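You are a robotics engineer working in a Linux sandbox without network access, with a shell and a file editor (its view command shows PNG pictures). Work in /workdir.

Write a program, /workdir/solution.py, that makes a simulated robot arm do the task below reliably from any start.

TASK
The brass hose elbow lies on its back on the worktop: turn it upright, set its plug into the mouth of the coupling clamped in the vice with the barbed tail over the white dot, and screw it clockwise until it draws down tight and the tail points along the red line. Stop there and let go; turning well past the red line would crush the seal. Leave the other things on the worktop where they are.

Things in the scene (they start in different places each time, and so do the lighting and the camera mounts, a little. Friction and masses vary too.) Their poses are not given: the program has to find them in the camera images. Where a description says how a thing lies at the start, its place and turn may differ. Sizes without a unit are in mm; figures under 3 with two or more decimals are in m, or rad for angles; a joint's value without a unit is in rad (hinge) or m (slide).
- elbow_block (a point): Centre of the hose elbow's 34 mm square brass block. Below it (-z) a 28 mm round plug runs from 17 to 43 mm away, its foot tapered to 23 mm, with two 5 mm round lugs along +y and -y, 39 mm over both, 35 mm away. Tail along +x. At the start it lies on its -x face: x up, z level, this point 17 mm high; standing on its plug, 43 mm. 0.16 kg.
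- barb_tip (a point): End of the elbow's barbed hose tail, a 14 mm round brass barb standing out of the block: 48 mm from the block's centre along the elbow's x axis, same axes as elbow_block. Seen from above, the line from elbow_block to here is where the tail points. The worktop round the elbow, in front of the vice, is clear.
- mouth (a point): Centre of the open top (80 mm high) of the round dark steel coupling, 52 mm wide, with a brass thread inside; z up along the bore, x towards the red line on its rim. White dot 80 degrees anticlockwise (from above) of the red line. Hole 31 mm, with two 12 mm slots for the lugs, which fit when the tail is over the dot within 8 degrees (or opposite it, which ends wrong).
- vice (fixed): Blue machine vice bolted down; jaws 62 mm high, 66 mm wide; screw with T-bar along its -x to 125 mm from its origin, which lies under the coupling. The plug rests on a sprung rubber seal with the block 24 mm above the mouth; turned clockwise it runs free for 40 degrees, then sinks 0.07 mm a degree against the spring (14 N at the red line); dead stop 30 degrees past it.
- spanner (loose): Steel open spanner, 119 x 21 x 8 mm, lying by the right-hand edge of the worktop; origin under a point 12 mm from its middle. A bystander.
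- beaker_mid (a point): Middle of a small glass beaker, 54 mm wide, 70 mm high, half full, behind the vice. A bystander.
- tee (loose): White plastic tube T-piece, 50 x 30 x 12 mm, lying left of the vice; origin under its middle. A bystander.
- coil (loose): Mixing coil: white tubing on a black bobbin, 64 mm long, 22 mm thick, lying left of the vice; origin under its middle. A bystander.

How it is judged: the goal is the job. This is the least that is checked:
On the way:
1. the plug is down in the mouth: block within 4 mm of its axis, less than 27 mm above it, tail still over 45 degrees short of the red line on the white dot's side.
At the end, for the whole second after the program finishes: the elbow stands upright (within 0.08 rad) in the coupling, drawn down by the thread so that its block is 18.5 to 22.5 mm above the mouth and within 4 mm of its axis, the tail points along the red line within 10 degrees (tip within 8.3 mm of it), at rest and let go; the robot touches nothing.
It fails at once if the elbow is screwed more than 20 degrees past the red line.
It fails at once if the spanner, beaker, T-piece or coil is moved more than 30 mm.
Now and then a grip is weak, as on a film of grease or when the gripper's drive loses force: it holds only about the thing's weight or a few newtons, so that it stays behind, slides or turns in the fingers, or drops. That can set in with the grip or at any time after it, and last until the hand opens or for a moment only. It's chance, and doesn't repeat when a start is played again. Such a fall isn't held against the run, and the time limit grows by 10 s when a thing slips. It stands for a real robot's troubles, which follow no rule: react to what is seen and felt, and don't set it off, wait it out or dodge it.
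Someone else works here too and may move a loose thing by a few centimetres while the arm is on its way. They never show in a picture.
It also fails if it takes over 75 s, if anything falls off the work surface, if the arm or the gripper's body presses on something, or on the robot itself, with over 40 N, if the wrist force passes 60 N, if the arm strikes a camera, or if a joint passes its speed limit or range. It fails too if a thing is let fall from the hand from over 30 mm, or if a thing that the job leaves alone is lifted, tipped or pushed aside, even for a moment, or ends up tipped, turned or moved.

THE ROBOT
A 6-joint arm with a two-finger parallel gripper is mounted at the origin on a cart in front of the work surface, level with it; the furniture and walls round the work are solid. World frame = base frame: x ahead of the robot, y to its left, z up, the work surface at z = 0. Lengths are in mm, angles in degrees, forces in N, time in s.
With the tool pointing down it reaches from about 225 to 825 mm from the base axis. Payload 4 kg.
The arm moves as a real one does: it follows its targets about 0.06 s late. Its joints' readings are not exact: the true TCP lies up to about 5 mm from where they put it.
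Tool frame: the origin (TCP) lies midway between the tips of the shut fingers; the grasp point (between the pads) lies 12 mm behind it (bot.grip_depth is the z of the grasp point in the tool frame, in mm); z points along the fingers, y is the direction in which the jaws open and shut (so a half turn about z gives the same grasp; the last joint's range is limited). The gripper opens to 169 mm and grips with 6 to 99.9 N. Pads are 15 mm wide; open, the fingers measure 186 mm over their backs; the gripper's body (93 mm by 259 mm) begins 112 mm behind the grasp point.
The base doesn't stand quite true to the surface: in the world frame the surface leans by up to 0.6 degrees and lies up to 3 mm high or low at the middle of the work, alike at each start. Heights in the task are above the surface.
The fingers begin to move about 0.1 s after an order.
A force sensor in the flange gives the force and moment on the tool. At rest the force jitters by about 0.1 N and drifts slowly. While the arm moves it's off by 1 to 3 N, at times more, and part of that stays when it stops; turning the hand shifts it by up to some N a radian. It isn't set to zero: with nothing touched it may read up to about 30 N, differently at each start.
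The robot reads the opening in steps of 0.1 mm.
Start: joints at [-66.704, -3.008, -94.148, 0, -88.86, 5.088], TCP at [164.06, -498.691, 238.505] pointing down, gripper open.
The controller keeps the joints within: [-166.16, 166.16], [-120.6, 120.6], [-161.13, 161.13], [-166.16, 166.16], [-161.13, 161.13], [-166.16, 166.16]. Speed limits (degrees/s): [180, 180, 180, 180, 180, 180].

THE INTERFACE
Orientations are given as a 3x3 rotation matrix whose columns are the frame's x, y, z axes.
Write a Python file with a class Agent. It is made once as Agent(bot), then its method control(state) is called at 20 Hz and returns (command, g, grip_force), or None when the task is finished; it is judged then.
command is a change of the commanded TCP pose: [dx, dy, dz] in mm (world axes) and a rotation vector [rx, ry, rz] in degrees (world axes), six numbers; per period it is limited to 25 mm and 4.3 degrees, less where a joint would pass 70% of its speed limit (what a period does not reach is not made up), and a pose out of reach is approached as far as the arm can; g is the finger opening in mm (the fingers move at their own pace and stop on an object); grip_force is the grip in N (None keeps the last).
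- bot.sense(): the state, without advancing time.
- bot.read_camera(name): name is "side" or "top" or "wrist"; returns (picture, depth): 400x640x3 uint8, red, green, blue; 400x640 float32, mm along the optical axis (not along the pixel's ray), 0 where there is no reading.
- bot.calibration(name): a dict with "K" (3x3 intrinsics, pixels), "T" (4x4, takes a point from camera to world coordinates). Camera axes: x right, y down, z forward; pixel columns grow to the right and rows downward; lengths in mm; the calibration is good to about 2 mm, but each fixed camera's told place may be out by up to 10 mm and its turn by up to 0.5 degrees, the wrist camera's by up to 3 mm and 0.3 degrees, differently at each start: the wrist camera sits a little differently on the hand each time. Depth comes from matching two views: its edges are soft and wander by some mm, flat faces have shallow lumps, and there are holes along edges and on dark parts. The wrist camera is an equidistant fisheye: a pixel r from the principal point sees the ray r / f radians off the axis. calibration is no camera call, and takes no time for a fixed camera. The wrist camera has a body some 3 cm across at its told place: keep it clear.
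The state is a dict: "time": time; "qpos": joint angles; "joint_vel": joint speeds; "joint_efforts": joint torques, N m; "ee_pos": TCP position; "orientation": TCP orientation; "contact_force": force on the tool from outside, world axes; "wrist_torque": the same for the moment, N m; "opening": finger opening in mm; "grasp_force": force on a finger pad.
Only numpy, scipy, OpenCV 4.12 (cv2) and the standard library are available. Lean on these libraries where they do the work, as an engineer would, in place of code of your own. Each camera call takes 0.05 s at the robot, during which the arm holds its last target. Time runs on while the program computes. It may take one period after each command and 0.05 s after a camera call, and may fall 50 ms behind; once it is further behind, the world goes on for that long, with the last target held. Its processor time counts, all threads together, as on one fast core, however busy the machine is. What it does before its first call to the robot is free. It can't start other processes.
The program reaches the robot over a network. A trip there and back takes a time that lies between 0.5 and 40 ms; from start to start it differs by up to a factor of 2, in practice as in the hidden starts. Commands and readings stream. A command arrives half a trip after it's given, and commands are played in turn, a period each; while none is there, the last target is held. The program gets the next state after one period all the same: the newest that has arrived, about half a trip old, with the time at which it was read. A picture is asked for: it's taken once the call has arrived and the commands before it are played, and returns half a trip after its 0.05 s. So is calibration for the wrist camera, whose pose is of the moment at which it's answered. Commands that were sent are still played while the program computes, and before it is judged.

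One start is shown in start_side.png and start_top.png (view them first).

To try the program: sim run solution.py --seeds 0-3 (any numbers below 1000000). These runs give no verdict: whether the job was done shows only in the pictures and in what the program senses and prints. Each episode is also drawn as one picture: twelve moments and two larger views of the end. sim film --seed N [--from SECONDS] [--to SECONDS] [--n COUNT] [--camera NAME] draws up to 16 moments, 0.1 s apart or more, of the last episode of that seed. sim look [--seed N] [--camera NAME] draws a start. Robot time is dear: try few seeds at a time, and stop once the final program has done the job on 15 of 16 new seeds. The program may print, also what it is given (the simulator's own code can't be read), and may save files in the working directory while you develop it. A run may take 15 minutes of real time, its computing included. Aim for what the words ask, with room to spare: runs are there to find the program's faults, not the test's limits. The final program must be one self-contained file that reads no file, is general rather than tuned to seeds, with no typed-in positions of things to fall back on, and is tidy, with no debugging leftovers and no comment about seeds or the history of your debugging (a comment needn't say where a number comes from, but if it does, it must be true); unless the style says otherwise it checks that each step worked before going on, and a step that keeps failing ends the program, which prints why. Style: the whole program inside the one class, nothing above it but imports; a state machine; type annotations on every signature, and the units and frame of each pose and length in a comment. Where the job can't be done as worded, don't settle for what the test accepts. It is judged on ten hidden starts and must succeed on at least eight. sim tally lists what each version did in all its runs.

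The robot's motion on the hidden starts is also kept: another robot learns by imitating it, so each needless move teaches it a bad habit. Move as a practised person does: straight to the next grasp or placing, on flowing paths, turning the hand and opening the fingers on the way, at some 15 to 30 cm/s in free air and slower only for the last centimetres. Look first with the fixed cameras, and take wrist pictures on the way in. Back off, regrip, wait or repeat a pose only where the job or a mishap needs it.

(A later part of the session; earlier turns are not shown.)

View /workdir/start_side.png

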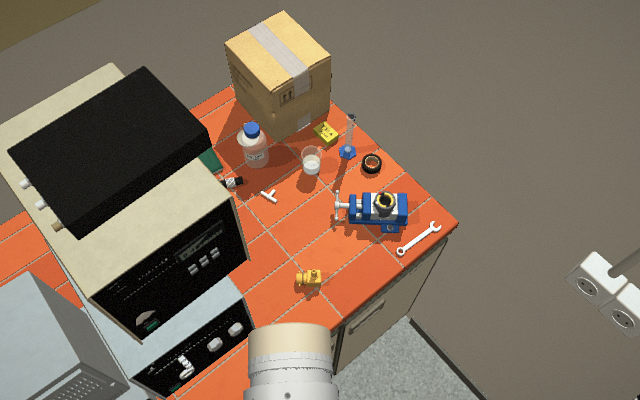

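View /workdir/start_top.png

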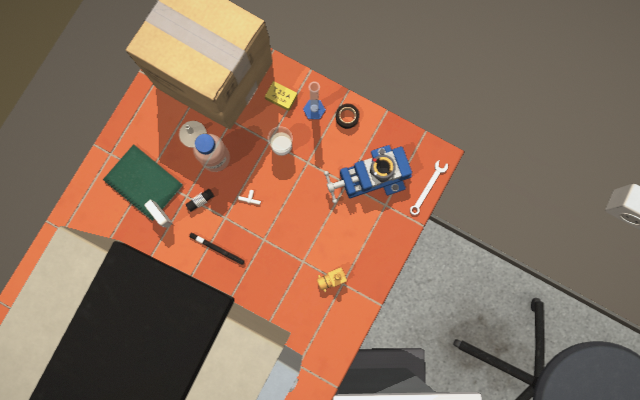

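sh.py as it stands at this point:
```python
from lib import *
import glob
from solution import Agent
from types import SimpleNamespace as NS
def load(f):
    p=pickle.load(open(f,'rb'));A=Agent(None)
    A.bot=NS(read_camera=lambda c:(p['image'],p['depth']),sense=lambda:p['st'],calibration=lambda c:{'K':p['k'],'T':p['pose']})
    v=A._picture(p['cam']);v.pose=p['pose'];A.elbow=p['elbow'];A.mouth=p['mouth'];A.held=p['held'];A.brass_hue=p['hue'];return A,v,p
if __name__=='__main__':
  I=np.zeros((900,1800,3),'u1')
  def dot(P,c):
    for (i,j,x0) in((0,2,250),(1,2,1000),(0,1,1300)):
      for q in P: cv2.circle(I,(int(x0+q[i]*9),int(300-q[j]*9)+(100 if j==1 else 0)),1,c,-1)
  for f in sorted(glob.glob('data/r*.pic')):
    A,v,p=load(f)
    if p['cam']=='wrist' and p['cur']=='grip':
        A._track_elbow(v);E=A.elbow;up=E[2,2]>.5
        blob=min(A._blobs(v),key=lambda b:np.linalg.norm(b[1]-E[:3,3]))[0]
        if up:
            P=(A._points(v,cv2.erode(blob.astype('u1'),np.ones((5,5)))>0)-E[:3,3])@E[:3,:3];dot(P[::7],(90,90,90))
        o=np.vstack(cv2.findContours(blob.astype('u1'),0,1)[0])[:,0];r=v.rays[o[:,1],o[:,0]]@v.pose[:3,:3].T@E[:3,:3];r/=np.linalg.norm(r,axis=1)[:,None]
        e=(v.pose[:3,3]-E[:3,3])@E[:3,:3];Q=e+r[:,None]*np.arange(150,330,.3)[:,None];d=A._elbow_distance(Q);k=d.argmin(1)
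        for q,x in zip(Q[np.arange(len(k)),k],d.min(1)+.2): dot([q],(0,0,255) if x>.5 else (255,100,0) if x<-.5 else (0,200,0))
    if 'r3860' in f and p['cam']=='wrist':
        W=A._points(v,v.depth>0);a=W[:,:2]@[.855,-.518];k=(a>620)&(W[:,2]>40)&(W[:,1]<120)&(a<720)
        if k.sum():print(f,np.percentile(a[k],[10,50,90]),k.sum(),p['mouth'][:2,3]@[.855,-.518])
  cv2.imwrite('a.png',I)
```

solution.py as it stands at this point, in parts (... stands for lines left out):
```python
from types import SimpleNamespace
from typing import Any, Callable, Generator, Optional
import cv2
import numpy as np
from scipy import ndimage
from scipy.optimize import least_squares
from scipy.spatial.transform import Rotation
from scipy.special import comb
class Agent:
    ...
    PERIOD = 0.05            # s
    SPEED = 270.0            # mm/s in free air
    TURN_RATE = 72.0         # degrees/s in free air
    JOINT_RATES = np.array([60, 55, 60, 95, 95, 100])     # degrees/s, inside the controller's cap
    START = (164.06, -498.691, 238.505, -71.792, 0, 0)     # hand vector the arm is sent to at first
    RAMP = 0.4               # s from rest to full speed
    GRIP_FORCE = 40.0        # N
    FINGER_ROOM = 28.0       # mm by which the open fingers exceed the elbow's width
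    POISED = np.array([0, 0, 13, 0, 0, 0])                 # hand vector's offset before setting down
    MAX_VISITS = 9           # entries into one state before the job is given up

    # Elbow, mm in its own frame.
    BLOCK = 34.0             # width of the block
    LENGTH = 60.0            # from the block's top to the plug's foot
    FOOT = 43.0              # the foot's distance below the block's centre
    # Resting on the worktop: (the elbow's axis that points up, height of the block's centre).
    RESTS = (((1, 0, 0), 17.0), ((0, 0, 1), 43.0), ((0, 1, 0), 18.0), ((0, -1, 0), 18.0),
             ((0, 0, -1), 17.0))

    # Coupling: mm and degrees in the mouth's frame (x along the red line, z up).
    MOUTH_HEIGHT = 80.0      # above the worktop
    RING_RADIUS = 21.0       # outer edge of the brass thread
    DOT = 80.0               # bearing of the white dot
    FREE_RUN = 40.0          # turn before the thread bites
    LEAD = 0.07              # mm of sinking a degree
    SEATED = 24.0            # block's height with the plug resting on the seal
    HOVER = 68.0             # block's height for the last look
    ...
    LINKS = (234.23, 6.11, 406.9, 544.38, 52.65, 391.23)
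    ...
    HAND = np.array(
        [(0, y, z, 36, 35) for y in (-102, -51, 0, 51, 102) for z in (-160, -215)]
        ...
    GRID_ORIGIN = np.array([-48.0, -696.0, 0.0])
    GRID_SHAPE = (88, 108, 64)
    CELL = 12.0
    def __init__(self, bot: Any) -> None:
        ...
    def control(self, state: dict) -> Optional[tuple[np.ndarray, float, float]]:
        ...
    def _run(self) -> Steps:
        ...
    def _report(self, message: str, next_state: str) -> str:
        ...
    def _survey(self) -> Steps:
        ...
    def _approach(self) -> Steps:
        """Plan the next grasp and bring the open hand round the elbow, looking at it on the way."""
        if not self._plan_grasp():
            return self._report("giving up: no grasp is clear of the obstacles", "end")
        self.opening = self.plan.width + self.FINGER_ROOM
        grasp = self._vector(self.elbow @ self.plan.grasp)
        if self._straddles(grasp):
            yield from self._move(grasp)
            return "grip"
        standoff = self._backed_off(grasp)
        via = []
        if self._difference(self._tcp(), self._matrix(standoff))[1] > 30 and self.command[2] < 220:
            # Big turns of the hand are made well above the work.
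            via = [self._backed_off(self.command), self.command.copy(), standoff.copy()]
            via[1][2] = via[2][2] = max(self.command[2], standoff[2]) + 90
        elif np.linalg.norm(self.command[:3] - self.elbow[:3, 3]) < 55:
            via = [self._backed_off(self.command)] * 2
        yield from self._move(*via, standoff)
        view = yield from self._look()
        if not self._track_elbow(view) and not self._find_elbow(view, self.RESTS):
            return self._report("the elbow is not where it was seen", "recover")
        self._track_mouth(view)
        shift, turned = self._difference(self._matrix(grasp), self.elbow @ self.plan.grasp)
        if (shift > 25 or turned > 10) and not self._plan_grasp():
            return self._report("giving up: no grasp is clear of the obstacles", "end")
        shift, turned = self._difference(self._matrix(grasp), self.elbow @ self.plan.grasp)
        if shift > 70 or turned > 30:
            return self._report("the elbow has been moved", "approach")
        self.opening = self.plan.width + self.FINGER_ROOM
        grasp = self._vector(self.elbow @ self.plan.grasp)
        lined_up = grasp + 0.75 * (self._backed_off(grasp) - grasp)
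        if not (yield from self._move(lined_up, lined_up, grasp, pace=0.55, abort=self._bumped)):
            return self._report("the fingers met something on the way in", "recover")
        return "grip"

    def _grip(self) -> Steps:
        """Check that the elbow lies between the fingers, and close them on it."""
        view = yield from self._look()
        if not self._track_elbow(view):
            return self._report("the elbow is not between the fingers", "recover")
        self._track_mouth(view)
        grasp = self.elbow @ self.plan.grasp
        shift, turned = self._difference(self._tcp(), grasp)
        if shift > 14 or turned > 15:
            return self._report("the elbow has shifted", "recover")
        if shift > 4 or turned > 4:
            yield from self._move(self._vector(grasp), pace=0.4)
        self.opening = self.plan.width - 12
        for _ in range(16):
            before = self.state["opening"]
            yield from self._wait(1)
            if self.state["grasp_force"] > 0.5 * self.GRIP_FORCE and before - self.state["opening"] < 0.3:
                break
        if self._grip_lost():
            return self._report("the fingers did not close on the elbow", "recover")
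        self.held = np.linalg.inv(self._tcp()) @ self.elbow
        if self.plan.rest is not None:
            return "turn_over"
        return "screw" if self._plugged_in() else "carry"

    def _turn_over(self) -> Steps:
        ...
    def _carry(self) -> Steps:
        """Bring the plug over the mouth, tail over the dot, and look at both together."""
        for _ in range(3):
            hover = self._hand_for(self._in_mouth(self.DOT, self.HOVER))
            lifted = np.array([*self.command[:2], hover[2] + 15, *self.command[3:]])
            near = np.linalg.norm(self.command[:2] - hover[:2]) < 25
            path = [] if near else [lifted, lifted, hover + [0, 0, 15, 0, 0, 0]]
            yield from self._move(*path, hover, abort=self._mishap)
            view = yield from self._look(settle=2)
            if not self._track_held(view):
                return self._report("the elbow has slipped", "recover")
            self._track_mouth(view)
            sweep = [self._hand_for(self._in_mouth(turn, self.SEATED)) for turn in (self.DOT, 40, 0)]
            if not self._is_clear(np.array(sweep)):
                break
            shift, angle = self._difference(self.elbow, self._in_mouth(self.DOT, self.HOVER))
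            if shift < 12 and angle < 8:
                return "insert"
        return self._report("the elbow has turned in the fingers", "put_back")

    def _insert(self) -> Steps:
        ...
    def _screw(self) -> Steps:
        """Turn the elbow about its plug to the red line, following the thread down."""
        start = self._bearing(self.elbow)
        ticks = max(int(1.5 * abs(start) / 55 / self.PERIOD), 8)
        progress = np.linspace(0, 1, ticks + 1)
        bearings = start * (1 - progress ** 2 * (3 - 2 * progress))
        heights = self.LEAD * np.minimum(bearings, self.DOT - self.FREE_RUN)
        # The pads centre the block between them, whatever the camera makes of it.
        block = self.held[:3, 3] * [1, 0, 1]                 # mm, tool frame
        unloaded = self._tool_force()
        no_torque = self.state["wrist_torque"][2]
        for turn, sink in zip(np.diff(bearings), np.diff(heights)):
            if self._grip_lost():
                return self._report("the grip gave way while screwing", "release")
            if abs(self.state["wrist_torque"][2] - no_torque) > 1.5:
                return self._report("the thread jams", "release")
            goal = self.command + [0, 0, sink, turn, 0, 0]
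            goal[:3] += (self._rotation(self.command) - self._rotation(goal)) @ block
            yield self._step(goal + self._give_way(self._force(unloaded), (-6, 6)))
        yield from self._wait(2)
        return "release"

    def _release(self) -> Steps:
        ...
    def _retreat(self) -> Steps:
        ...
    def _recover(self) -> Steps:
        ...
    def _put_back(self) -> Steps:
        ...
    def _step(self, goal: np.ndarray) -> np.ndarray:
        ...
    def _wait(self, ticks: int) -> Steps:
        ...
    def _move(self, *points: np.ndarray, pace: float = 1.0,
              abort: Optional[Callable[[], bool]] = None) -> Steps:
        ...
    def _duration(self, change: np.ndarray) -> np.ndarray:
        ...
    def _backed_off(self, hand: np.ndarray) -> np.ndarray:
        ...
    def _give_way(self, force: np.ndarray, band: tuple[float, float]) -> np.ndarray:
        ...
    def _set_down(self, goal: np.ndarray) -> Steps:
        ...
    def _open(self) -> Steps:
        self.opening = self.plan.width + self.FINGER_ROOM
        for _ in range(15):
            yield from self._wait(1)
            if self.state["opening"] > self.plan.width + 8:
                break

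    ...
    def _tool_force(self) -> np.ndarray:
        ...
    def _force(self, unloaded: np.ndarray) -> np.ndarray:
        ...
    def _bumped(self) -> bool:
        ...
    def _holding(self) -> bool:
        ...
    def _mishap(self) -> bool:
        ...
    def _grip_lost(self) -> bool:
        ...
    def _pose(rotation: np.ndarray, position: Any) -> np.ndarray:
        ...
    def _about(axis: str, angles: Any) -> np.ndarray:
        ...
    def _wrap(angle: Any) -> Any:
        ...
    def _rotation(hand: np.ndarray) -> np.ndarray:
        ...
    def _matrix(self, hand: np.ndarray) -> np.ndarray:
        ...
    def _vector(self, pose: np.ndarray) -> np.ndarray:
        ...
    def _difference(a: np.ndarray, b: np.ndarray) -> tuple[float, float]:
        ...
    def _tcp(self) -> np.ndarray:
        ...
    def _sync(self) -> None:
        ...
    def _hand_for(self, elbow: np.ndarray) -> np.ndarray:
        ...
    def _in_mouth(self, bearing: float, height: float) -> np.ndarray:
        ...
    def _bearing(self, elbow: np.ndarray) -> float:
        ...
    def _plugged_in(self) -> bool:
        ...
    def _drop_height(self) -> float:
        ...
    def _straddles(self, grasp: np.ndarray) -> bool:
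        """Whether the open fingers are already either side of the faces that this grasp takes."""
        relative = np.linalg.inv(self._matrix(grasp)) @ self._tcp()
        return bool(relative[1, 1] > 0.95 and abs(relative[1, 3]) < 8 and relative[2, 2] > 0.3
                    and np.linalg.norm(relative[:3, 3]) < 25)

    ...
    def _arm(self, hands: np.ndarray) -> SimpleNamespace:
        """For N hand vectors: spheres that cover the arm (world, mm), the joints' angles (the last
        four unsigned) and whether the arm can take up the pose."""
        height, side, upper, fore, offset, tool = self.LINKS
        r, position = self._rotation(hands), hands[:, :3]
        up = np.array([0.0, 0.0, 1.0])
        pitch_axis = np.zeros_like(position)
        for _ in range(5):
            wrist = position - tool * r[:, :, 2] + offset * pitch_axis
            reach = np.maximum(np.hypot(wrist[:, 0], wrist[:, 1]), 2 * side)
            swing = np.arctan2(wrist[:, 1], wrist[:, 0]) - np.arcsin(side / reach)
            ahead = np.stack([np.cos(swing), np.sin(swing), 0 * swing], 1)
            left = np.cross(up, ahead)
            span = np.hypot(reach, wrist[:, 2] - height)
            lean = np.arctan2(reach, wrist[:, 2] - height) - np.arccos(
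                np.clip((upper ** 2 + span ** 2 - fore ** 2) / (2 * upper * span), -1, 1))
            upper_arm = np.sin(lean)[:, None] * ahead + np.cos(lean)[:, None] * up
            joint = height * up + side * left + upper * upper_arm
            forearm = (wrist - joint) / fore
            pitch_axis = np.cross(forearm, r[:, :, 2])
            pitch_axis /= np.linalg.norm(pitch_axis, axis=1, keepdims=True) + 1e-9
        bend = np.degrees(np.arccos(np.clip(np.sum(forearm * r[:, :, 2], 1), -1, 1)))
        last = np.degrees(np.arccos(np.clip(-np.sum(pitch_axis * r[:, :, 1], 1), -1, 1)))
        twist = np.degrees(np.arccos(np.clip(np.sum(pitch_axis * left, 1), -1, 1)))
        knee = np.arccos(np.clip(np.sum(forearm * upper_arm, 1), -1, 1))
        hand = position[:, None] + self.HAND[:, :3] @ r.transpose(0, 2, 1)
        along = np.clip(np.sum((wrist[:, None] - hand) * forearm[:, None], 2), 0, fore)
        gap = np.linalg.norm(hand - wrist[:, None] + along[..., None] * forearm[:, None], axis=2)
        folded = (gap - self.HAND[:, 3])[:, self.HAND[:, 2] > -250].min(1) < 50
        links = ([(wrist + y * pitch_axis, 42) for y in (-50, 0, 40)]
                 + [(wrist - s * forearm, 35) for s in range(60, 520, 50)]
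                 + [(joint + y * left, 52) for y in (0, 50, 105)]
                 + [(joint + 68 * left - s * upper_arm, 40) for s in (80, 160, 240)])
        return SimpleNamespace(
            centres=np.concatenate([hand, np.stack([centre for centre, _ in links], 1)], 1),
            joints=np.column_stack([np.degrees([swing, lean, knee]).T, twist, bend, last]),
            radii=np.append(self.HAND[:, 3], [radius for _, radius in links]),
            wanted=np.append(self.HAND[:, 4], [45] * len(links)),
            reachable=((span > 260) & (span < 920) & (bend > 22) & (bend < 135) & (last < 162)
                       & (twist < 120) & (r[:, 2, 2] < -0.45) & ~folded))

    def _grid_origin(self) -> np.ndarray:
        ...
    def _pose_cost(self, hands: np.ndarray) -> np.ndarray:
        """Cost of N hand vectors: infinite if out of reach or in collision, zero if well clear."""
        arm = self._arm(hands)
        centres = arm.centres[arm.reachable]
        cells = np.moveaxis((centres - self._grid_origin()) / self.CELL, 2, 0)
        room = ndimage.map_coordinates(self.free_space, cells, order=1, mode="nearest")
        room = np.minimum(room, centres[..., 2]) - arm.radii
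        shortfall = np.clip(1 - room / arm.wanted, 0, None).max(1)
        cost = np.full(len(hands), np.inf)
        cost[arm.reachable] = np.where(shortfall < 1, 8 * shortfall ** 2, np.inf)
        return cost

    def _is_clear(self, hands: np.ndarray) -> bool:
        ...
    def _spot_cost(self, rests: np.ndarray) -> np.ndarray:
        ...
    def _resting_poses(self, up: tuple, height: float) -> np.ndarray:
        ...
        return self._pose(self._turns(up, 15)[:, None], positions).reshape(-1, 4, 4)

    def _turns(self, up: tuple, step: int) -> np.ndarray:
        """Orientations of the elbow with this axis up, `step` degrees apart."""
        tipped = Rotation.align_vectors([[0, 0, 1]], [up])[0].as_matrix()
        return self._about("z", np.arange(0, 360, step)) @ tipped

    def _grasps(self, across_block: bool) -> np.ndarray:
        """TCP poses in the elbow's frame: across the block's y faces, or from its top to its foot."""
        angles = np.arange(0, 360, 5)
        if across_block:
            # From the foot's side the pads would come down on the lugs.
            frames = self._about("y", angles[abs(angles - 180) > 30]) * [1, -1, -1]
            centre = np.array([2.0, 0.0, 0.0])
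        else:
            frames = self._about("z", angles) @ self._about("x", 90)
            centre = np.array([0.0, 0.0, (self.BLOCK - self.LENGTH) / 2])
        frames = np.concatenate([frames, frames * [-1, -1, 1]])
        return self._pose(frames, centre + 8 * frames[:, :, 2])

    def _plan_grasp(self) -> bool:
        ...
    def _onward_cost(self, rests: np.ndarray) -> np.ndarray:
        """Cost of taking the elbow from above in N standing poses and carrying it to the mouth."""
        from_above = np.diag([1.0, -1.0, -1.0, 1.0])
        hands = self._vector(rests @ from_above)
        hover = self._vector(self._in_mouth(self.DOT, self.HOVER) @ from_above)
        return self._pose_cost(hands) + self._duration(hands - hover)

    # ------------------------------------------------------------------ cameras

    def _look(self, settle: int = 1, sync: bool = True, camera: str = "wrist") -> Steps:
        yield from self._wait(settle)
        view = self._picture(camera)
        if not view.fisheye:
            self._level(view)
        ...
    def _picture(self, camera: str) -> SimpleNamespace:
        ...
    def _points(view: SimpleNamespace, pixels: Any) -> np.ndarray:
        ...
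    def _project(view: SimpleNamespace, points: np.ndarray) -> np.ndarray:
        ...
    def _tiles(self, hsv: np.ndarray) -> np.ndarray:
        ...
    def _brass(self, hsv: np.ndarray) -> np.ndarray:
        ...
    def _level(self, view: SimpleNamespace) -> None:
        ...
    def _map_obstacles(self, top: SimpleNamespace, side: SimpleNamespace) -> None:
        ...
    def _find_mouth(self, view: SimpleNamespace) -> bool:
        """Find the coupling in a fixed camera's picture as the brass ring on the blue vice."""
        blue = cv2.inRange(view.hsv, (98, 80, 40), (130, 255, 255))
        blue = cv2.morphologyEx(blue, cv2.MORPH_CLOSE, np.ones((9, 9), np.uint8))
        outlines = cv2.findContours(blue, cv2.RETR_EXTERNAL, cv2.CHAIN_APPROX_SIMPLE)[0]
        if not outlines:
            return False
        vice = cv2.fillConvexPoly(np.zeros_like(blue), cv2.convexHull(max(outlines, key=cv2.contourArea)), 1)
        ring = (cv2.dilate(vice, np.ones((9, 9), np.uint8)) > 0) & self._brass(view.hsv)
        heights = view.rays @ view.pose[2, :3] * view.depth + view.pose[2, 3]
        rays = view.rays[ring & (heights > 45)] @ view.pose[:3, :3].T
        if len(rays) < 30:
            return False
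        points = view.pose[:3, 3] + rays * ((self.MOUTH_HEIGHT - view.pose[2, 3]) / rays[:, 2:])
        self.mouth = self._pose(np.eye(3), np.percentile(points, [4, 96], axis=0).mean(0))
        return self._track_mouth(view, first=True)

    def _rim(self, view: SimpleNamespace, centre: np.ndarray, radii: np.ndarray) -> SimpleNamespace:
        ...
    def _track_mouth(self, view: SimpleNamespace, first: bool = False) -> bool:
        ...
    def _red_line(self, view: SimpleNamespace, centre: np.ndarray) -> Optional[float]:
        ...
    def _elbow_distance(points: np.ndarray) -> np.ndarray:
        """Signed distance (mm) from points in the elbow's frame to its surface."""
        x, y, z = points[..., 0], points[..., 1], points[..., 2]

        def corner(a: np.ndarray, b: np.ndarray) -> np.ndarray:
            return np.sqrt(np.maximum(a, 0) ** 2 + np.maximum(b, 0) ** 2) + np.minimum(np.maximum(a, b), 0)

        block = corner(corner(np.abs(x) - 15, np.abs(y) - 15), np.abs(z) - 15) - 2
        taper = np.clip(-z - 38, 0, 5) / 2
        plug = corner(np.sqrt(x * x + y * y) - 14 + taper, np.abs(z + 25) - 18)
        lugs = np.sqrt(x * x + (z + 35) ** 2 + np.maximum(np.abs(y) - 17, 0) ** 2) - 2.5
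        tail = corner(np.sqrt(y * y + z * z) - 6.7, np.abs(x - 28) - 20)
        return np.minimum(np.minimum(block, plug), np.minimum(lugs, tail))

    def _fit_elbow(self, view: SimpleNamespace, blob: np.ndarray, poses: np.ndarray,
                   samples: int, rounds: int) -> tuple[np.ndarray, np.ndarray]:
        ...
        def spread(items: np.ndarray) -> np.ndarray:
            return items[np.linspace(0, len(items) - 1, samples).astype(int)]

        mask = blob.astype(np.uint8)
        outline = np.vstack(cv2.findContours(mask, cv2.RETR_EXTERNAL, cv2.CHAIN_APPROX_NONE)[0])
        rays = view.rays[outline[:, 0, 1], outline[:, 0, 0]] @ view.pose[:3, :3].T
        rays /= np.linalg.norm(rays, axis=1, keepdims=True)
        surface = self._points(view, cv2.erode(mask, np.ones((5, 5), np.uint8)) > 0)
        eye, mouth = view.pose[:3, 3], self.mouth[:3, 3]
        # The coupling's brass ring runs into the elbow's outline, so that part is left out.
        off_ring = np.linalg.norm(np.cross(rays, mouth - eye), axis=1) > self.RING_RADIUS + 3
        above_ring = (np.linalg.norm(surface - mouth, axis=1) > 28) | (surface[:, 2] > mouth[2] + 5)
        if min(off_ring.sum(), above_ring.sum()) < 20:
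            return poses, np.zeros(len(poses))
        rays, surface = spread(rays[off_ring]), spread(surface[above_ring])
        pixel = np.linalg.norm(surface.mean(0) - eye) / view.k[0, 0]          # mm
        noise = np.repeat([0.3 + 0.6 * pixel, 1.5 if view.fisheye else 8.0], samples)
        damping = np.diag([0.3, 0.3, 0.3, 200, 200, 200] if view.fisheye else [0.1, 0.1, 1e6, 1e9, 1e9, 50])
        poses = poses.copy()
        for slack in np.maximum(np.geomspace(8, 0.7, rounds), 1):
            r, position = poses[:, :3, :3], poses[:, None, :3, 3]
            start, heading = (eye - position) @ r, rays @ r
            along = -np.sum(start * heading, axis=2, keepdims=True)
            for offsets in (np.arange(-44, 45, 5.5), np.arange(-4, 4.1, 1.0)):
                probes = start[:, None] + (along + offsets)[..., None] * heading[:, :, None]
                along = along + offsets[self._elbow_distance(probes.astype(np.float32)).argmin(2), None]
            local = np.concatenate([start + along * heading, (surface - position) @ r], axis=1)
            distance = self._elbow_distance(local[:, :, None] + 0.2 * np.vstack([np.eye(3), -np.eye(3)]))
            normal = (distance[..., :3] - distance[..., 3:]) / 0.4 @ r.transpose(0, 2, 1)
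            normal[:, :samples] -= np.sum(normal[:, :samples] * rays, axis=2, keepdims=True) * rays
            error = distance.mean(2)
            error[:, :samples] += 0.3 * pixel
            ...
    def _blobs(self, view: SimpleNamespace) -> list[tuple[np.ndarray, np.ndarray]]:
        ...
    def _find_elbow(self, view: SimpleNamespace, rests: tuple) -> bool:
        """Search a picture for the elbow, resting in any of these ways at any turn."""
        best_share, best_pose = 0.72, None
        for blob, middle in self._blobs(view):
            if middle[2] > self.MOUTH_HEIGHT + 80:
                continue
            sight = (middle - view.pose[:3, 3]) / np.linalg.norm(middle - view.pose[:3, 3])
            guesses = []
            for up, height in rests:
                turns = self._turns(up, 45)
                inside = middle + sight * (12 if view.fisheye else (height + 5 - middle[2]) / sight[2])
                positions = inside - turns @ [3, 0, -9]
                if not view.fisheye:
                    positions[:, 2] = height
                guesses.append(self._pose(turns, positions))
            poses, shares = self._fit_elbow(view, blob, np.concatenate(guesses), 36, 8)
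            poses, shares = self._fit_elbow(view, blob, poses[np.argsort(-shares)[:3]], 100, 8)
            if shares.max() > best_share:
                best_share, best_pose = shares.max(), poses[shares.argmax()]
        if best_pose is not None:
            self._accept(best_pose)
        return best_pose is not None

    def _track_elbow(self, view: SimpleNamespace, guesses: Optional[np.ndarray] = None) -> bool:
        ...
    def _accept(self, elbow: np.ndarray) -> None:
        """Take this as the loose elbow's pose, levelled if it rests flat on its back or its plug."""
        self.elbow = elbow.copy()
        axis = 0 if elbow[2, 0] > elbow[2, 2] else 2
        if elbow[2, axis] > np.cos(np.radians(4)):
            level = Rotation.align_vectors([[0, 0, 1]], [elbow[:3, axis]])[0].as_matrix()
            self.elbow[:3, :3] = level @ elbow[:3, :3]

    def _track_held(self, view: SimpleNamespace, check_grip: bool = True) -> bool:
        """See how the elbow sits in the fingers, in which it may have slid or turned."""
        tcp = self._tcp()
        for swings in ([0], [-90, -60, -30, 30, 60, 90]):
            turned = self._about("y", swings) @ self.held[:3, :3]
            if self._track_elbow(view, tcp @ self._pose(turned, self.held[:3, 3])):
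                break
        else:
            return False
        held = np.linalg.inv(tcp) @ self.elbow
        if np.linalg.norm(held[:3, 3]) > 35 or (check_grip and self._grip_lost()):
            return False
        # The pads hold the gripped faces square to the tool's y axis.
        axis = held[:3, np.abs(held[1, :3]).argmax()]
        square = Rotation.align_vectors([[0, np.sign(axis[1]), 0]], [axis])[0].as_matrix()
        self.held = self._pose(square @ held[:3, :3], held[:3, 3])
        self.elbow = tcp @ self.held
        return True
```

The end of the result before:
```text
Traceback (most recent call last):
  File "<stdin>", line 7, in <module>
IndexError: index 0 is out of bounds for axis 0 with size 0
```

```bash
cd /workdir; wc -l looks2.txt; head -3 looks2.txt; tail -2 looks2.txt; cat > wd.py <<'E'
import cv2,numpy as np
out=[];bad=[]
for l in open('looks2.txt'):
    s,f=l.split();I=cv2.imread(f);H=cv2.cvtColor(I,cv2.COLOR_BGR2HSV)
    blue=cv2.morphologyEx(cv2.inRange(H,(98,80,40),(130,255,255)),cv2.MORPH_CLOSE,np.ones((9,9)))
    c=max(cv2.findContours(blue,0,2)[0],key=cv2.contourArea);v=cv2.fillConvexPoly(blue*0,cv2.convexHull(c),1)
    P=np.argwhere((v>0)&(H[...,0]>=15)&(H[...,0]<40)&(H[...,1]>100))[:,::-1]
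    if len(P)<50: print('bad',s,len(P));bad.append(np.hstack([I,cv2.cvtColor(blue,8)]));continue
    m=np.percentile(P,[4,96],axis=0).mean(0)
    o=(H[...,0]<14)&(H[...,0]>3)&(H[...,1]>125);xs=np.arange(370,435);ys=np.array([np.argmax(o[:,x]) for x in xs])
    k,b=np.polyfit(xs,ys,1);out.append((float(round((m[1]-k*m[0]-b)/np.hypot(1,k),1)),int(s)))
print(out[:2]);print(sorted(out));cv2.imwrite('a.png',np.vstack(bad[:4]))
E
python3 wd.py
```

View /workdir/a.png

```text
68 looks2.txt
1 /workdir/pics/look_26.png
4 /workdir/pics/look_27.png
5 /workdir/pics/look_28.png
69 /workdir/pics/look_92.png
70 /workdir/pics/look_93.png
bad 6 0
bad 17 0
bad 25 0
bad 36 0
bad 40 0
bad 42 0
bad 54 0
bad 60 0
[(101.3, 1), (53.3, 4)]
[(37.3, 56), (46.8, 24), (48.0, 28), (48.8, 57), (49.1, 20), (49.4, 31), (53.3, 4), (54.0, 66), (54.1, 51), (54.3, 46), (54.4, 39), (55.0, 16), (55.3, 62), (55.4, 41), (57.0, 26), (58.7, 11), (58.8, 38), (59.5, 45), (60.1, 52), (61.8, 10), (67.7, 43), (68.2, 33), (68.5, 27), (68.6, 29), (68.7, 64), (69.0, 48), (71.0, 67), (71.6, 32), (72.2, 23), (72.7, 5), (73.1, 12), (73.2, 15), (73.2, 68), (73.6, 14), (73.7, 53), (73.9, 65), (74.3, 47), (74.5, 44), (75.1, 18), (75.4, 70), (75.5, 58), (76.6, 13), (77.3, 69), (78.1, 22), (79.5, 30), (80.0, 49), (80.3, 59), (82.9, 21), (84.3, 55), (85.0, 35), (85.6, 61), (85.7, 50), (86.0, 9), (86.4, 19), (99.1, 37), (100.1, 63), (100.6, 34), (101.3, 1), (106.3, 7), (112.0, 8)]
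```

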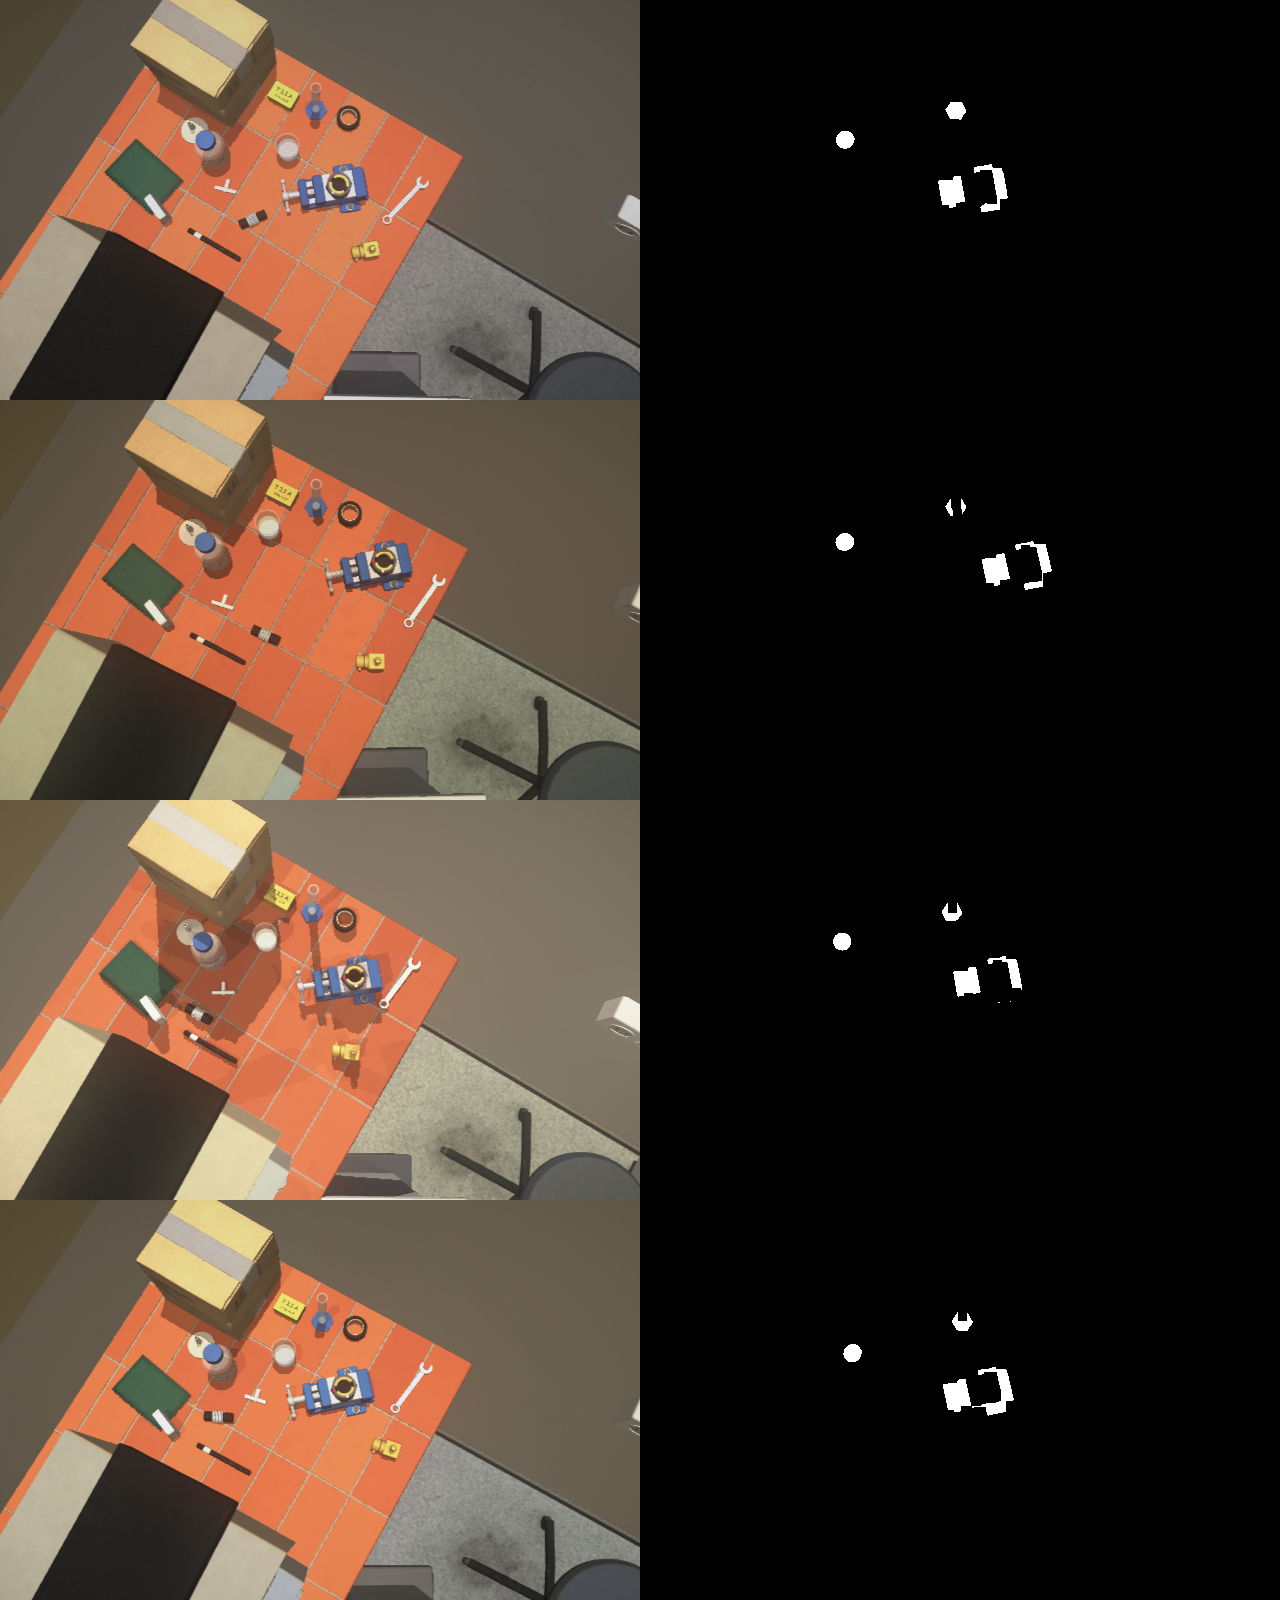

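```bash
cd /workdir; sed -i 's/np.ones((9,9))/np.ones((21,21))/; s/;cv2.imwrite.*//' wd.py; python3 wd.py; python3 - <<'E'
import cv2,numpy as np
F=dict(l.split() for l in open('looks2.txt'))
I=[cv2.resize(cv2.imread(F[s])[80:260,300:480],None,fx=2.6,fy=2.6,interpolation=cv2.INTER_CUBIC) for s in '4 56 24 28 57 20 31 17'.split()]
cv2.imwrite('a.png',np.vstack([np.hstack(I[:4]),np.hstack(I[4:])]))
E
```

View /workdir/a.png

```text
bad 6 0
bad 17 0
bad 25 0
bad 42 0
[(101.3, 1), (53.3, 4)]
[(37.3, 56), (44.6, 60), (46.8, 24), (48.0, 28), (48.8, 57), (49.1, 20), (49.4, 31), (53.3, 4), (54.0, 66), (54.1, 51), (54.3, 46), (54.4, 39), (55.0, 16), (55.3, 62), (55.4, 41), (57.0, 26), (58.7, 11), (58.8, 38), (59.5, 45), (60.1, 52), (61.8, 10), (67.5, 54), (67.7, 43), (68.2, 33), (68.5, 27), (68.6, 29), (68.7, 64), (69.0, 48), (71.0, 67), (71.6, 32), (72.2, 23), (72.7, 5), (73.1, 12), (73.2, 15), (73.2, 68), (73.6, 14), (73.7, 53), (73.9, 65), (74.3, 47), (74.5, 40), (74.5, 44), (75.1, 18), (75.4, 70), (75.5, 58), (76.6, 13), (77.3, 69), (78.1, 22), (79.5, 30), (79.8, 36), (80.0, 49), (80.3, 59), (83.4, 21), (84.3, 55), (85.0, 35), (85.6, 61), (85.7, 50), (86.0, 9), (86.4, 19), (99.1, 37), (100.1, 63), (101.3, 1), (101.4, 34), (106.3, 7), (112.0, 8)]
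```

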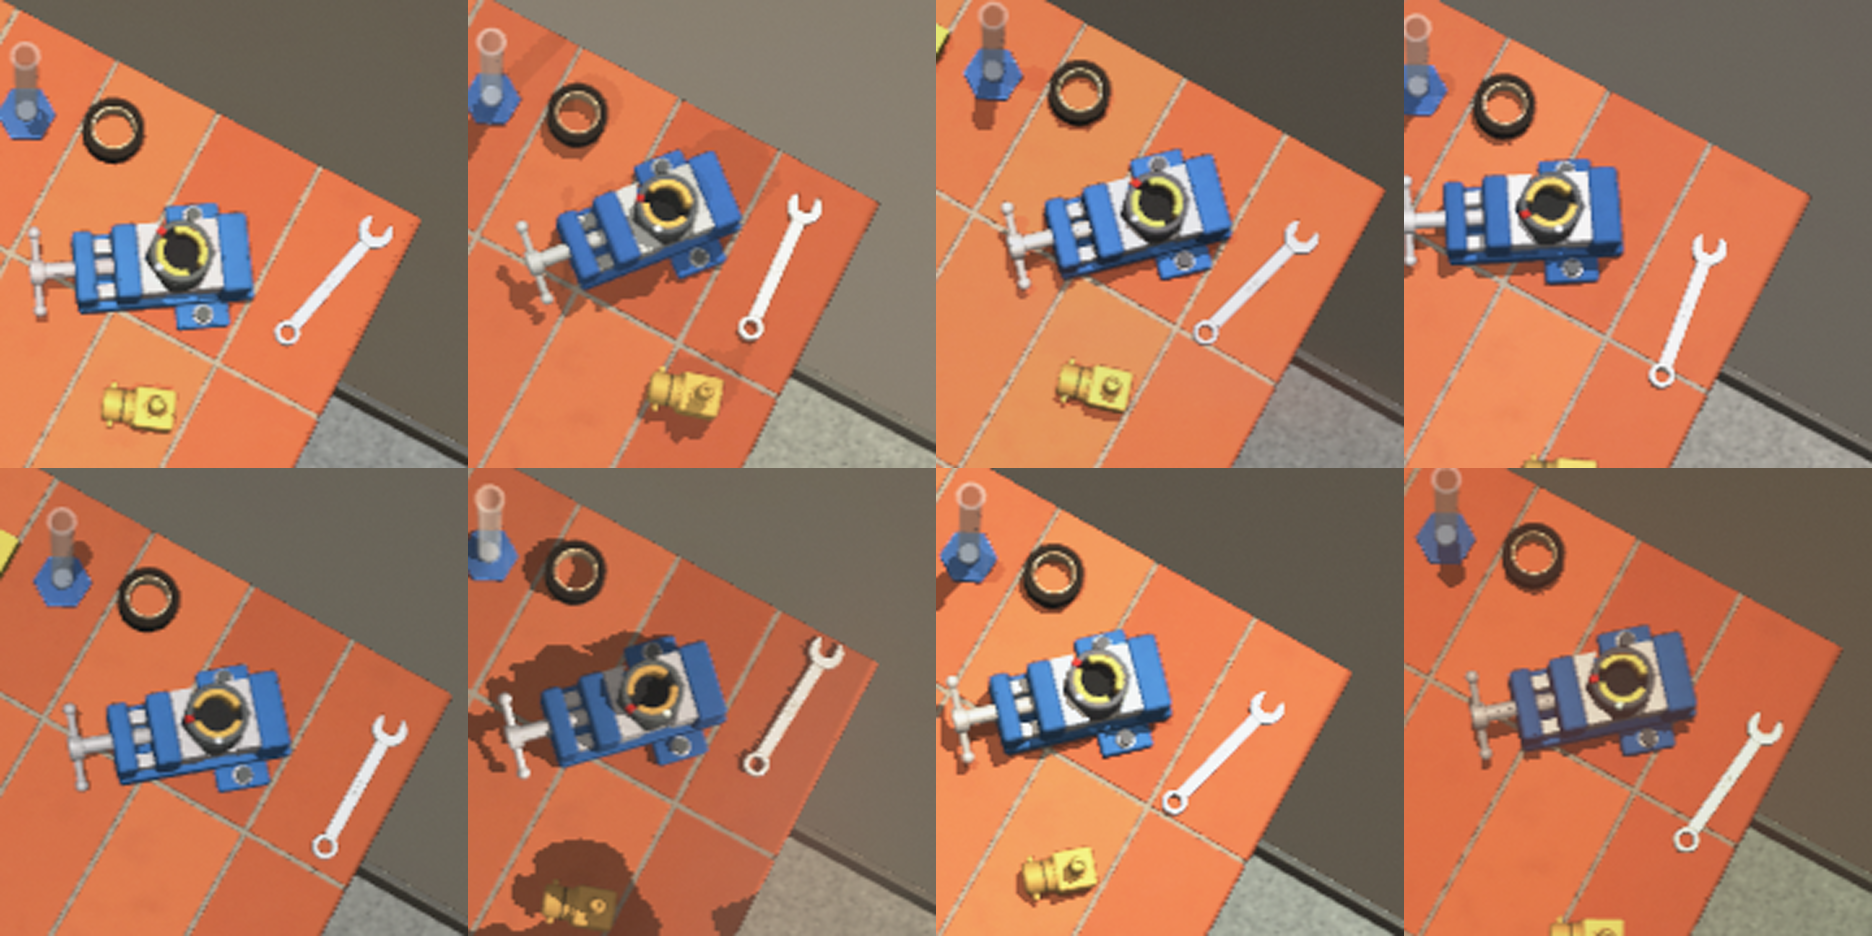

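```bash
cd /workdir; python3 - <<'E'
s=open('solution.py').read()
def R(a,b):
    global s
    assert s.count(a)==1,(s.count(a),a)
    s=s.replace(a,b)
def S(a,b,new):
    global s
    i=s.index(a);j=s.index(b,i);s=s[:i]+new+s[j:]
S("    def _grasps(","    # ------------------------------------------------------------------ cameras",'''    def _grasps(self, width: float) -> np.ndarray:
        """TCP poses, in the elbow's frame, all round the part of it that has this width."""
        angles = np.arange(0, 360, 5)
        if width == self.BLOCK:
            # From the foot's side the pads would come down on the lugs.
            frames = self._about("y", angles[abs(angles - 180) > 30]) * [1, -1, -1]
            centre = np.array([2.0, 0.0, 0.0])
        elif width == self.BARB:
            frames = self._about("x", np.arange(-25, 26, 5)) * [1, -1, -1]
            centre = np.array([33.0, 0.0, 0.0])
        else:
            frames = self._about("z", angles) @ self._about("x", 90)
            centre = np.array([0.0, 0.0, (self.BLOCK - self.LENGTH) / 2])
        frames = np.concatenate([frames, frames * [-1, -1, 1]])
        return self._pose(frames, centre + 8 * frames[:, :, 2])

    def _plan_grasp(self) -> bool:
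        """Choose a grasp that serves for screwing or, failing that, for a quarter turn towards it.

        In the coupling the barb will do too: it lets the hand lean away from what is in the way.
        On its side the elbow is taken from top to foot and turned onto its back first.
        """
        if self._plugged_in():
            widths = [self.BLOCK, self.BARB]
        else:
            widths = [self.BLOCK if abs(self.elbow[2, 1]) < 0.7 else self.LENGTH]
        plans = []                                           # (cost, grasp, resting pose, width)
        for width in widths:
            grasps = self._grasps(width)
            hands = self._vector(self.elbow @ grasps)
            # The wrist camera sees most from the tail's side.
            cost = self._pose_cost(hands) + self._duration(hands - self.command) + (grasps[:, 0, 0] < 0)
            grasps, cost = grasps[np.isfinite(cost)], cost[np.isfinite(cost)]
            if not len(grasps):
                continue
            if width != self.LENGTH:
                total = cost + self._screwing_cost(grasps) + 2 * (width == self.BARB)
                plans += [(total[i], grasps[i], None, width) for i in np.flatnonzero(np.isfinite(total))]
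            for up, height in self.RESTS[1::-1] if width == self.BLOCK else self.RESTS[:1]:
                if plans or self.elbow[2, :3] @ up > 0.9:
                    break
                plans += [(*plan, width) for plan in self._quarter_turns(grasps, cost, up, height)]
        if plans:
            _, grasp, rest, width = min(plans, key=lambda plan: plan[0])
            self.plan = SimpleNamespace(grasp=grasp, rest=rest, width=width)
        return bool(plans)

    def _screwing_cost(self, grasps: np.ndarray) -> np.ndarray:
        """Cost of screwing with each of N grasps. The first grasp need not last to the red line."""
        tilt = np.degrees(np.arccos(np.clip(-grasps[:, 2, 2], -1, 1)))
        plugged = self._plugged_in()
        bearings = np.linspace(self._bearing(self.elbow) if plugged else self.DOT, 0, 6)
        sweep = np.array([self._in_mouth(bearing, self.SEATED) @ grasps for bearing in bearings])
        costs = self._pose_cost(self._vector(sweep).reshape(-1, 6)).reshape(len(bearings), -1)
        later = np.where(costs.max(0) < 6.5, costs.max(0), np.inf if plugged else 9)
        return np.where(tilt < 26, 0.04 * tilt + costs[0] + later, np.inf)

    def _quarter_turns(self, grasps: np.ndarray, cost: np.ndarray, up: tuple, height: float) -> list[tuple]:
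        """The best (cost, grasp, resting pose) for setting the elbow down with this axis up."""
        rests = self._resting_poses(up, height)
        rests = rests[np.isfinite(self._spot_cost(rests))]
        onward = {side: self._spot_cost(rests) + (self._onward_cost(rests, side) if up[2] else 0)
                  for side in (1, -1)}
        options = []
        for i in np.flatnonzero(grasps[:, :3, 2] @ up < -0.45):
            hand, goals = self._vector(self.elbow @ grasps[i]), self._vector(rests @ grasps[i])
            total = (cost[i] + onward[1 if grasps[i, 0, 0] > 0 else -1] + self._pose_cost(goals)
                     + self._duration(goals - hand) + 0.02 * np.abs(goals[:, 4])
                     + 0.003 * np.linalg.norm(goals[:, :2] - hand[:2], axis=1))
            options += [(total[j], grasps[i], rests[j], hand, goals[j]) for j in np.argsort(total)[:25]]
        if not options:
            return []
        totals, grasps, rests, hands, goals = map(np.array, zip(*options))
        totals += self._path_cost(hands, goals, 25)
        return [plan for plan in zip(totals, grasps, rests) if np.isfinite(plan[0])]

    def _onward_cost(self, rests: np.ndarray, side: int) -> np.ndarray:
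        """Cost of the rest of the job from N standing poses, camera on the tail's side (1) or not (-1)."""
        grasps = self._grasps(self.BLOCK)
        grasps = grasps[(grasps[:, 2, 2] < -0.9) & (side * grasps[:, 0, 0] > 0)]
        screwing = self._screwing_cost(grasps)
        grasp = grasps[screwing.argmin()]
        hands = self._vector(rests @ grasp)
        hover = self._vector(self._in_mouth(self.DOT, self.HOVER) @ grasp)
        lifted = hands + [0, 0, hover[2] - hands[:, 2].mean(), 0, 0, 0]
        return (min(screwing.min(), 20) + self._pose_cost(hands) + self._duration(hands - hover)
                + np.minimum(self._path_cost(lifted, hover, 0), 20) / 2)

    def _path_cost(self, starts: np.ndarray, ends: np.ndarray, lift: float) -> np.ndarray:
        """The worst cost on the way between N pairs of hand vectors, `lift` mm above the straight line."""
        shares = np.linspace(0, 1, 7)[1:-1, None, None]
        hands = starts + shares * (ends - starts) + [0, 0, lift, 0, 0, 0]
        return self._pose_cost(hands.reshape(-1, 6)).reshape(len(shares), -1).max(0)

''')
R("    FOOT = 43.0 ","    BARB = 14.0              # width of the tail\n    FOOT = 43.0 ")
R("(last < 162)","(last < 164)")
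R('''8 * shortfall ** 2, np.inf)
        return cost
''','''8 * shortfall ** 2, np.inf)
        return cost + 0.25 * np.clip(arm.joints[:, 5] - 150, 0, None)
''')
s=s.replace("self.opening = self.plan.width + self.FINGER_ROOM","self.opening = max(self.plan.width, self.BLOCK) + self.FINGER_ROOM")
R('if self.state["opening"] > self.plan.width + 8:','if self.state["opening"] > self.opening - 20:')
R('''relative[1, 1] > 0.95 and abs(relative[1, 3]) < 8 and relative[2, 2] > 0.3
                    and np.linalg.norm(relative[:3, 3]) < 25)''','''relative[1, 1] > 0.88 and abs(relative[1, 3]) < 8 and relative[2, 2] > 0.3
                    and abs(relative[2, 3]) < 22 and abs(relative[0, 3]) < 42)''')
S('''        """Turn the elbow about its plug''','''        ticks =''','''        """Turn the elbow about its plug to the red line, or as far as there is room for the hand."""
        start, stop = self._bearing(self.elbow), 0.0
        trials = np.linspace(start, 0, 20)
        costs = self._pose_cost(np.array([self._hand_for(self._in_mouth(at, self.SEATED)) for at in trials]))
        if not np.isfinite(costs).all():
            stop = trials[max(np.argmax(costs > 4) - 1, 0)]
''')
R("1.5 * abs(start) / 55","1.5 * abs(start - stop) / 60")
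R("bearings = start * (1 - progress ** 2 * (3 - 2 * progress))","bearings = start + (stop - start) * progress ** 2 * (3 - 2 * progress)")
R("# The pads centre the block between them","# The pads centre the elbow between them")
R('''            sweep = [self._hand_for(self._in_mouth(turn, self.SEATED)) for turn in (self.DOT, 40, 0)]
            if not self._is_clear(np.array(sweep)):''','''            if not self._is_clear(self._hand_for(self._in_mouth(self.DOT, self.SEATED))):''')
R('''        blue = cv2.morphologyEx(blue, cv2.MORPH_CLOSE, np.ones((9, 9), np.uint8))
''','''        blue = cv2.morphologyEx(blue, cv2.MORPH_OPEN, np.ones((2, 2), np.uint8))
        blue = cv2.dilate(blue, cv2.getStructuringElement(cv2.MORPH_ELLIPSE, (27, 27)))
''')
R("ring = (cv2.dilate(vice, np.ones((9, 9), np.uint8)) > 0) &","ring = (vice > 0) &")
R("- 6.7, np.abs(x - 28)","- 6.3, np.abs(x - 28)")
R("+= 0.3 * pixel","+= 0.6 * pixel")
R("best_share, best_pose = 0.72, None","best_share, best_pose = 0.72 if view.fisheye else 0.88, None")
S("        # The pads hold the gripped","        self.elbow = tcp @ self.held\n        return True",'''        # A small turn is the fit's own error. After a slip the pads still hold the faces square.
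        if self._difference(held, self.held)[1] < 5:
            held[:3, :3] = self.held[:3, :3]
        self.held = self._squared(held)
''')
R('''    def _track_held(''','''    def _squared(self, held: np.ndarray) -> np.ndarray:
        """The elbow's pose in the tool frame with the gripped faces, or the barb, flat on the pads."""
        axis = held[:3, 0 if self.plan.width == self.BARB else np.abs(held[1, :3]).argmax()]
        wanted = axis * ([1, 0, 1] if self.plan.width == self.BARB else [0, 1, 0])
        return self._pose(Rotation.align_vectors([wanted], [axis])[0].as_matrix() @ held[:3, :3], held[:3, 3])

    def _track_held(''')
R("        self.held = np.linalg.inv(self._tcp()) @ self.elbow\n","        self.held = self._squared(np.linalg.inv(self._tcp()) @ self.elbow)\n        self.elbow = self._tcp() @ self.held\n")
R("np.linalg.norm(held[:3, 3]) > 35","np.linalg.norm(held[:3, 3] - self.held[:3, 3]) > 30")
open('solution.py','w').write(s)
E
cat > yw.py <<'E'
from sh import *
tags=sorted({f[5:-7] for f in glob.glob('data/r*.pic')})
for t in tags:
    out=[]
    for f in sorted(glob.glob(f'data/{t}_*.pic')):
        A,v,p=load(f)
        if p['cam']!='wrist':
            A._level(v);ok=A._find_mouth(v);out.append('%s %.1f'%(p['cam'],np.degrees(np.arctan2(A.mouth[1,0],A.mouth[0,0]))) if ok else 'FAIL')
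            sh=[]
            for blob,m in A._blobs(v): pass
            o=A._fit_elbow
            def w(*a):
                r=o(*a)
                if a[3]>50: sh.append(round(float(r[1].max()),2))
                return r
            A._fit_elbow=w;A._find_elbow(v,A.RESTS);out.append(str(sh)+str(A.elbow[2,:3].round(1)))
        elif p['cur']=='carry':
            A._track_held if 0 else None
            A.elbow[2,3]=200;A._track_mouth(v);c=A.mouth[:3,3];col=A._rim(v,c,np.arange(22,24.6,.5)).colour.mean(1)
            red=(col[:,0]-col[:,1:].max(1))/(col[:,0]+10);w=np.clip(red-.35,0,None);a=np.arange(0,360,2.)
            out.append('hover red %.1f (used %.1f)'%(np.average(a,weights=w+1e-9),np.degrees(np.arctan2(p['mouth'][1,0],p['mouth'][0,0]))))
        elif p['cur']=='grip':
            A._track_elbow(v,A.elbow[None]);out.append(str((A.elbow[2,:3]*57.3).round(1)))
    print(t,*out)
E
python3 yw.py
```

```text
r3617_2072 top 36.5 [0.8, 0.98][ 1.  0. -0.] side 37.2 [0.85, 0.99][1. 0. 0.] [57.3  0.6 -1. ] [-1.4  1.7 57.3] hover red 36.8 (used 37.8)
r3677_1896 top 65.3 [0.78, 0.99][ 1. -0.  0.] side 64.6 [0.83, 0.99][ 1. -0.  0.] [57.3  1.  -0.1] [-1.6  0.7 57.3] hover red 65.6 (used 66.0)
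r3728_2008 top 33.3 [0.78, 0.99][1. 0. 0.] side 33.2 [0.83, 0.99][ 1. -0. -0.] [57.3  0.2 -0.5] [-0.6 -0.5 57.3] hover red 32.8 (used 31.8)
r3830_2100 top 88.0 [0.8, 0.99][ 1. -0.  0.] FAIL [0.82, 0.99][ 1. -0. -0.] [57.3  1.2 -0.1] [-0.5  1.  57.3] hover red 87.6 (used 87.8)
r3860_2075 top 42.7 [0.79, 1.0][ 1. -0. -0.] side 42.8 [0.83, 0.99][ 1. -0. -0.] [57.3  0.9 -0.8]
r3875_2006 top 54.9 [0.79, 0.99][1. 0. 0.] side 54.7 [0.81, 0.99][ 1.  0. -0.] [57.3  0.2 -0.7] [-1.   0.5 57.3] hover red 55.5 (used 54.0)
r3881_2192 top 93.0 [0.79, 0.99][1. 0. 0.] side 93.0 [0.81, 0.99][ 1.  0. -0.] [57.3 -0.2 -0.6] [-0.8 -0.6 57.3] hover red 93.4 (used 93.0)
```

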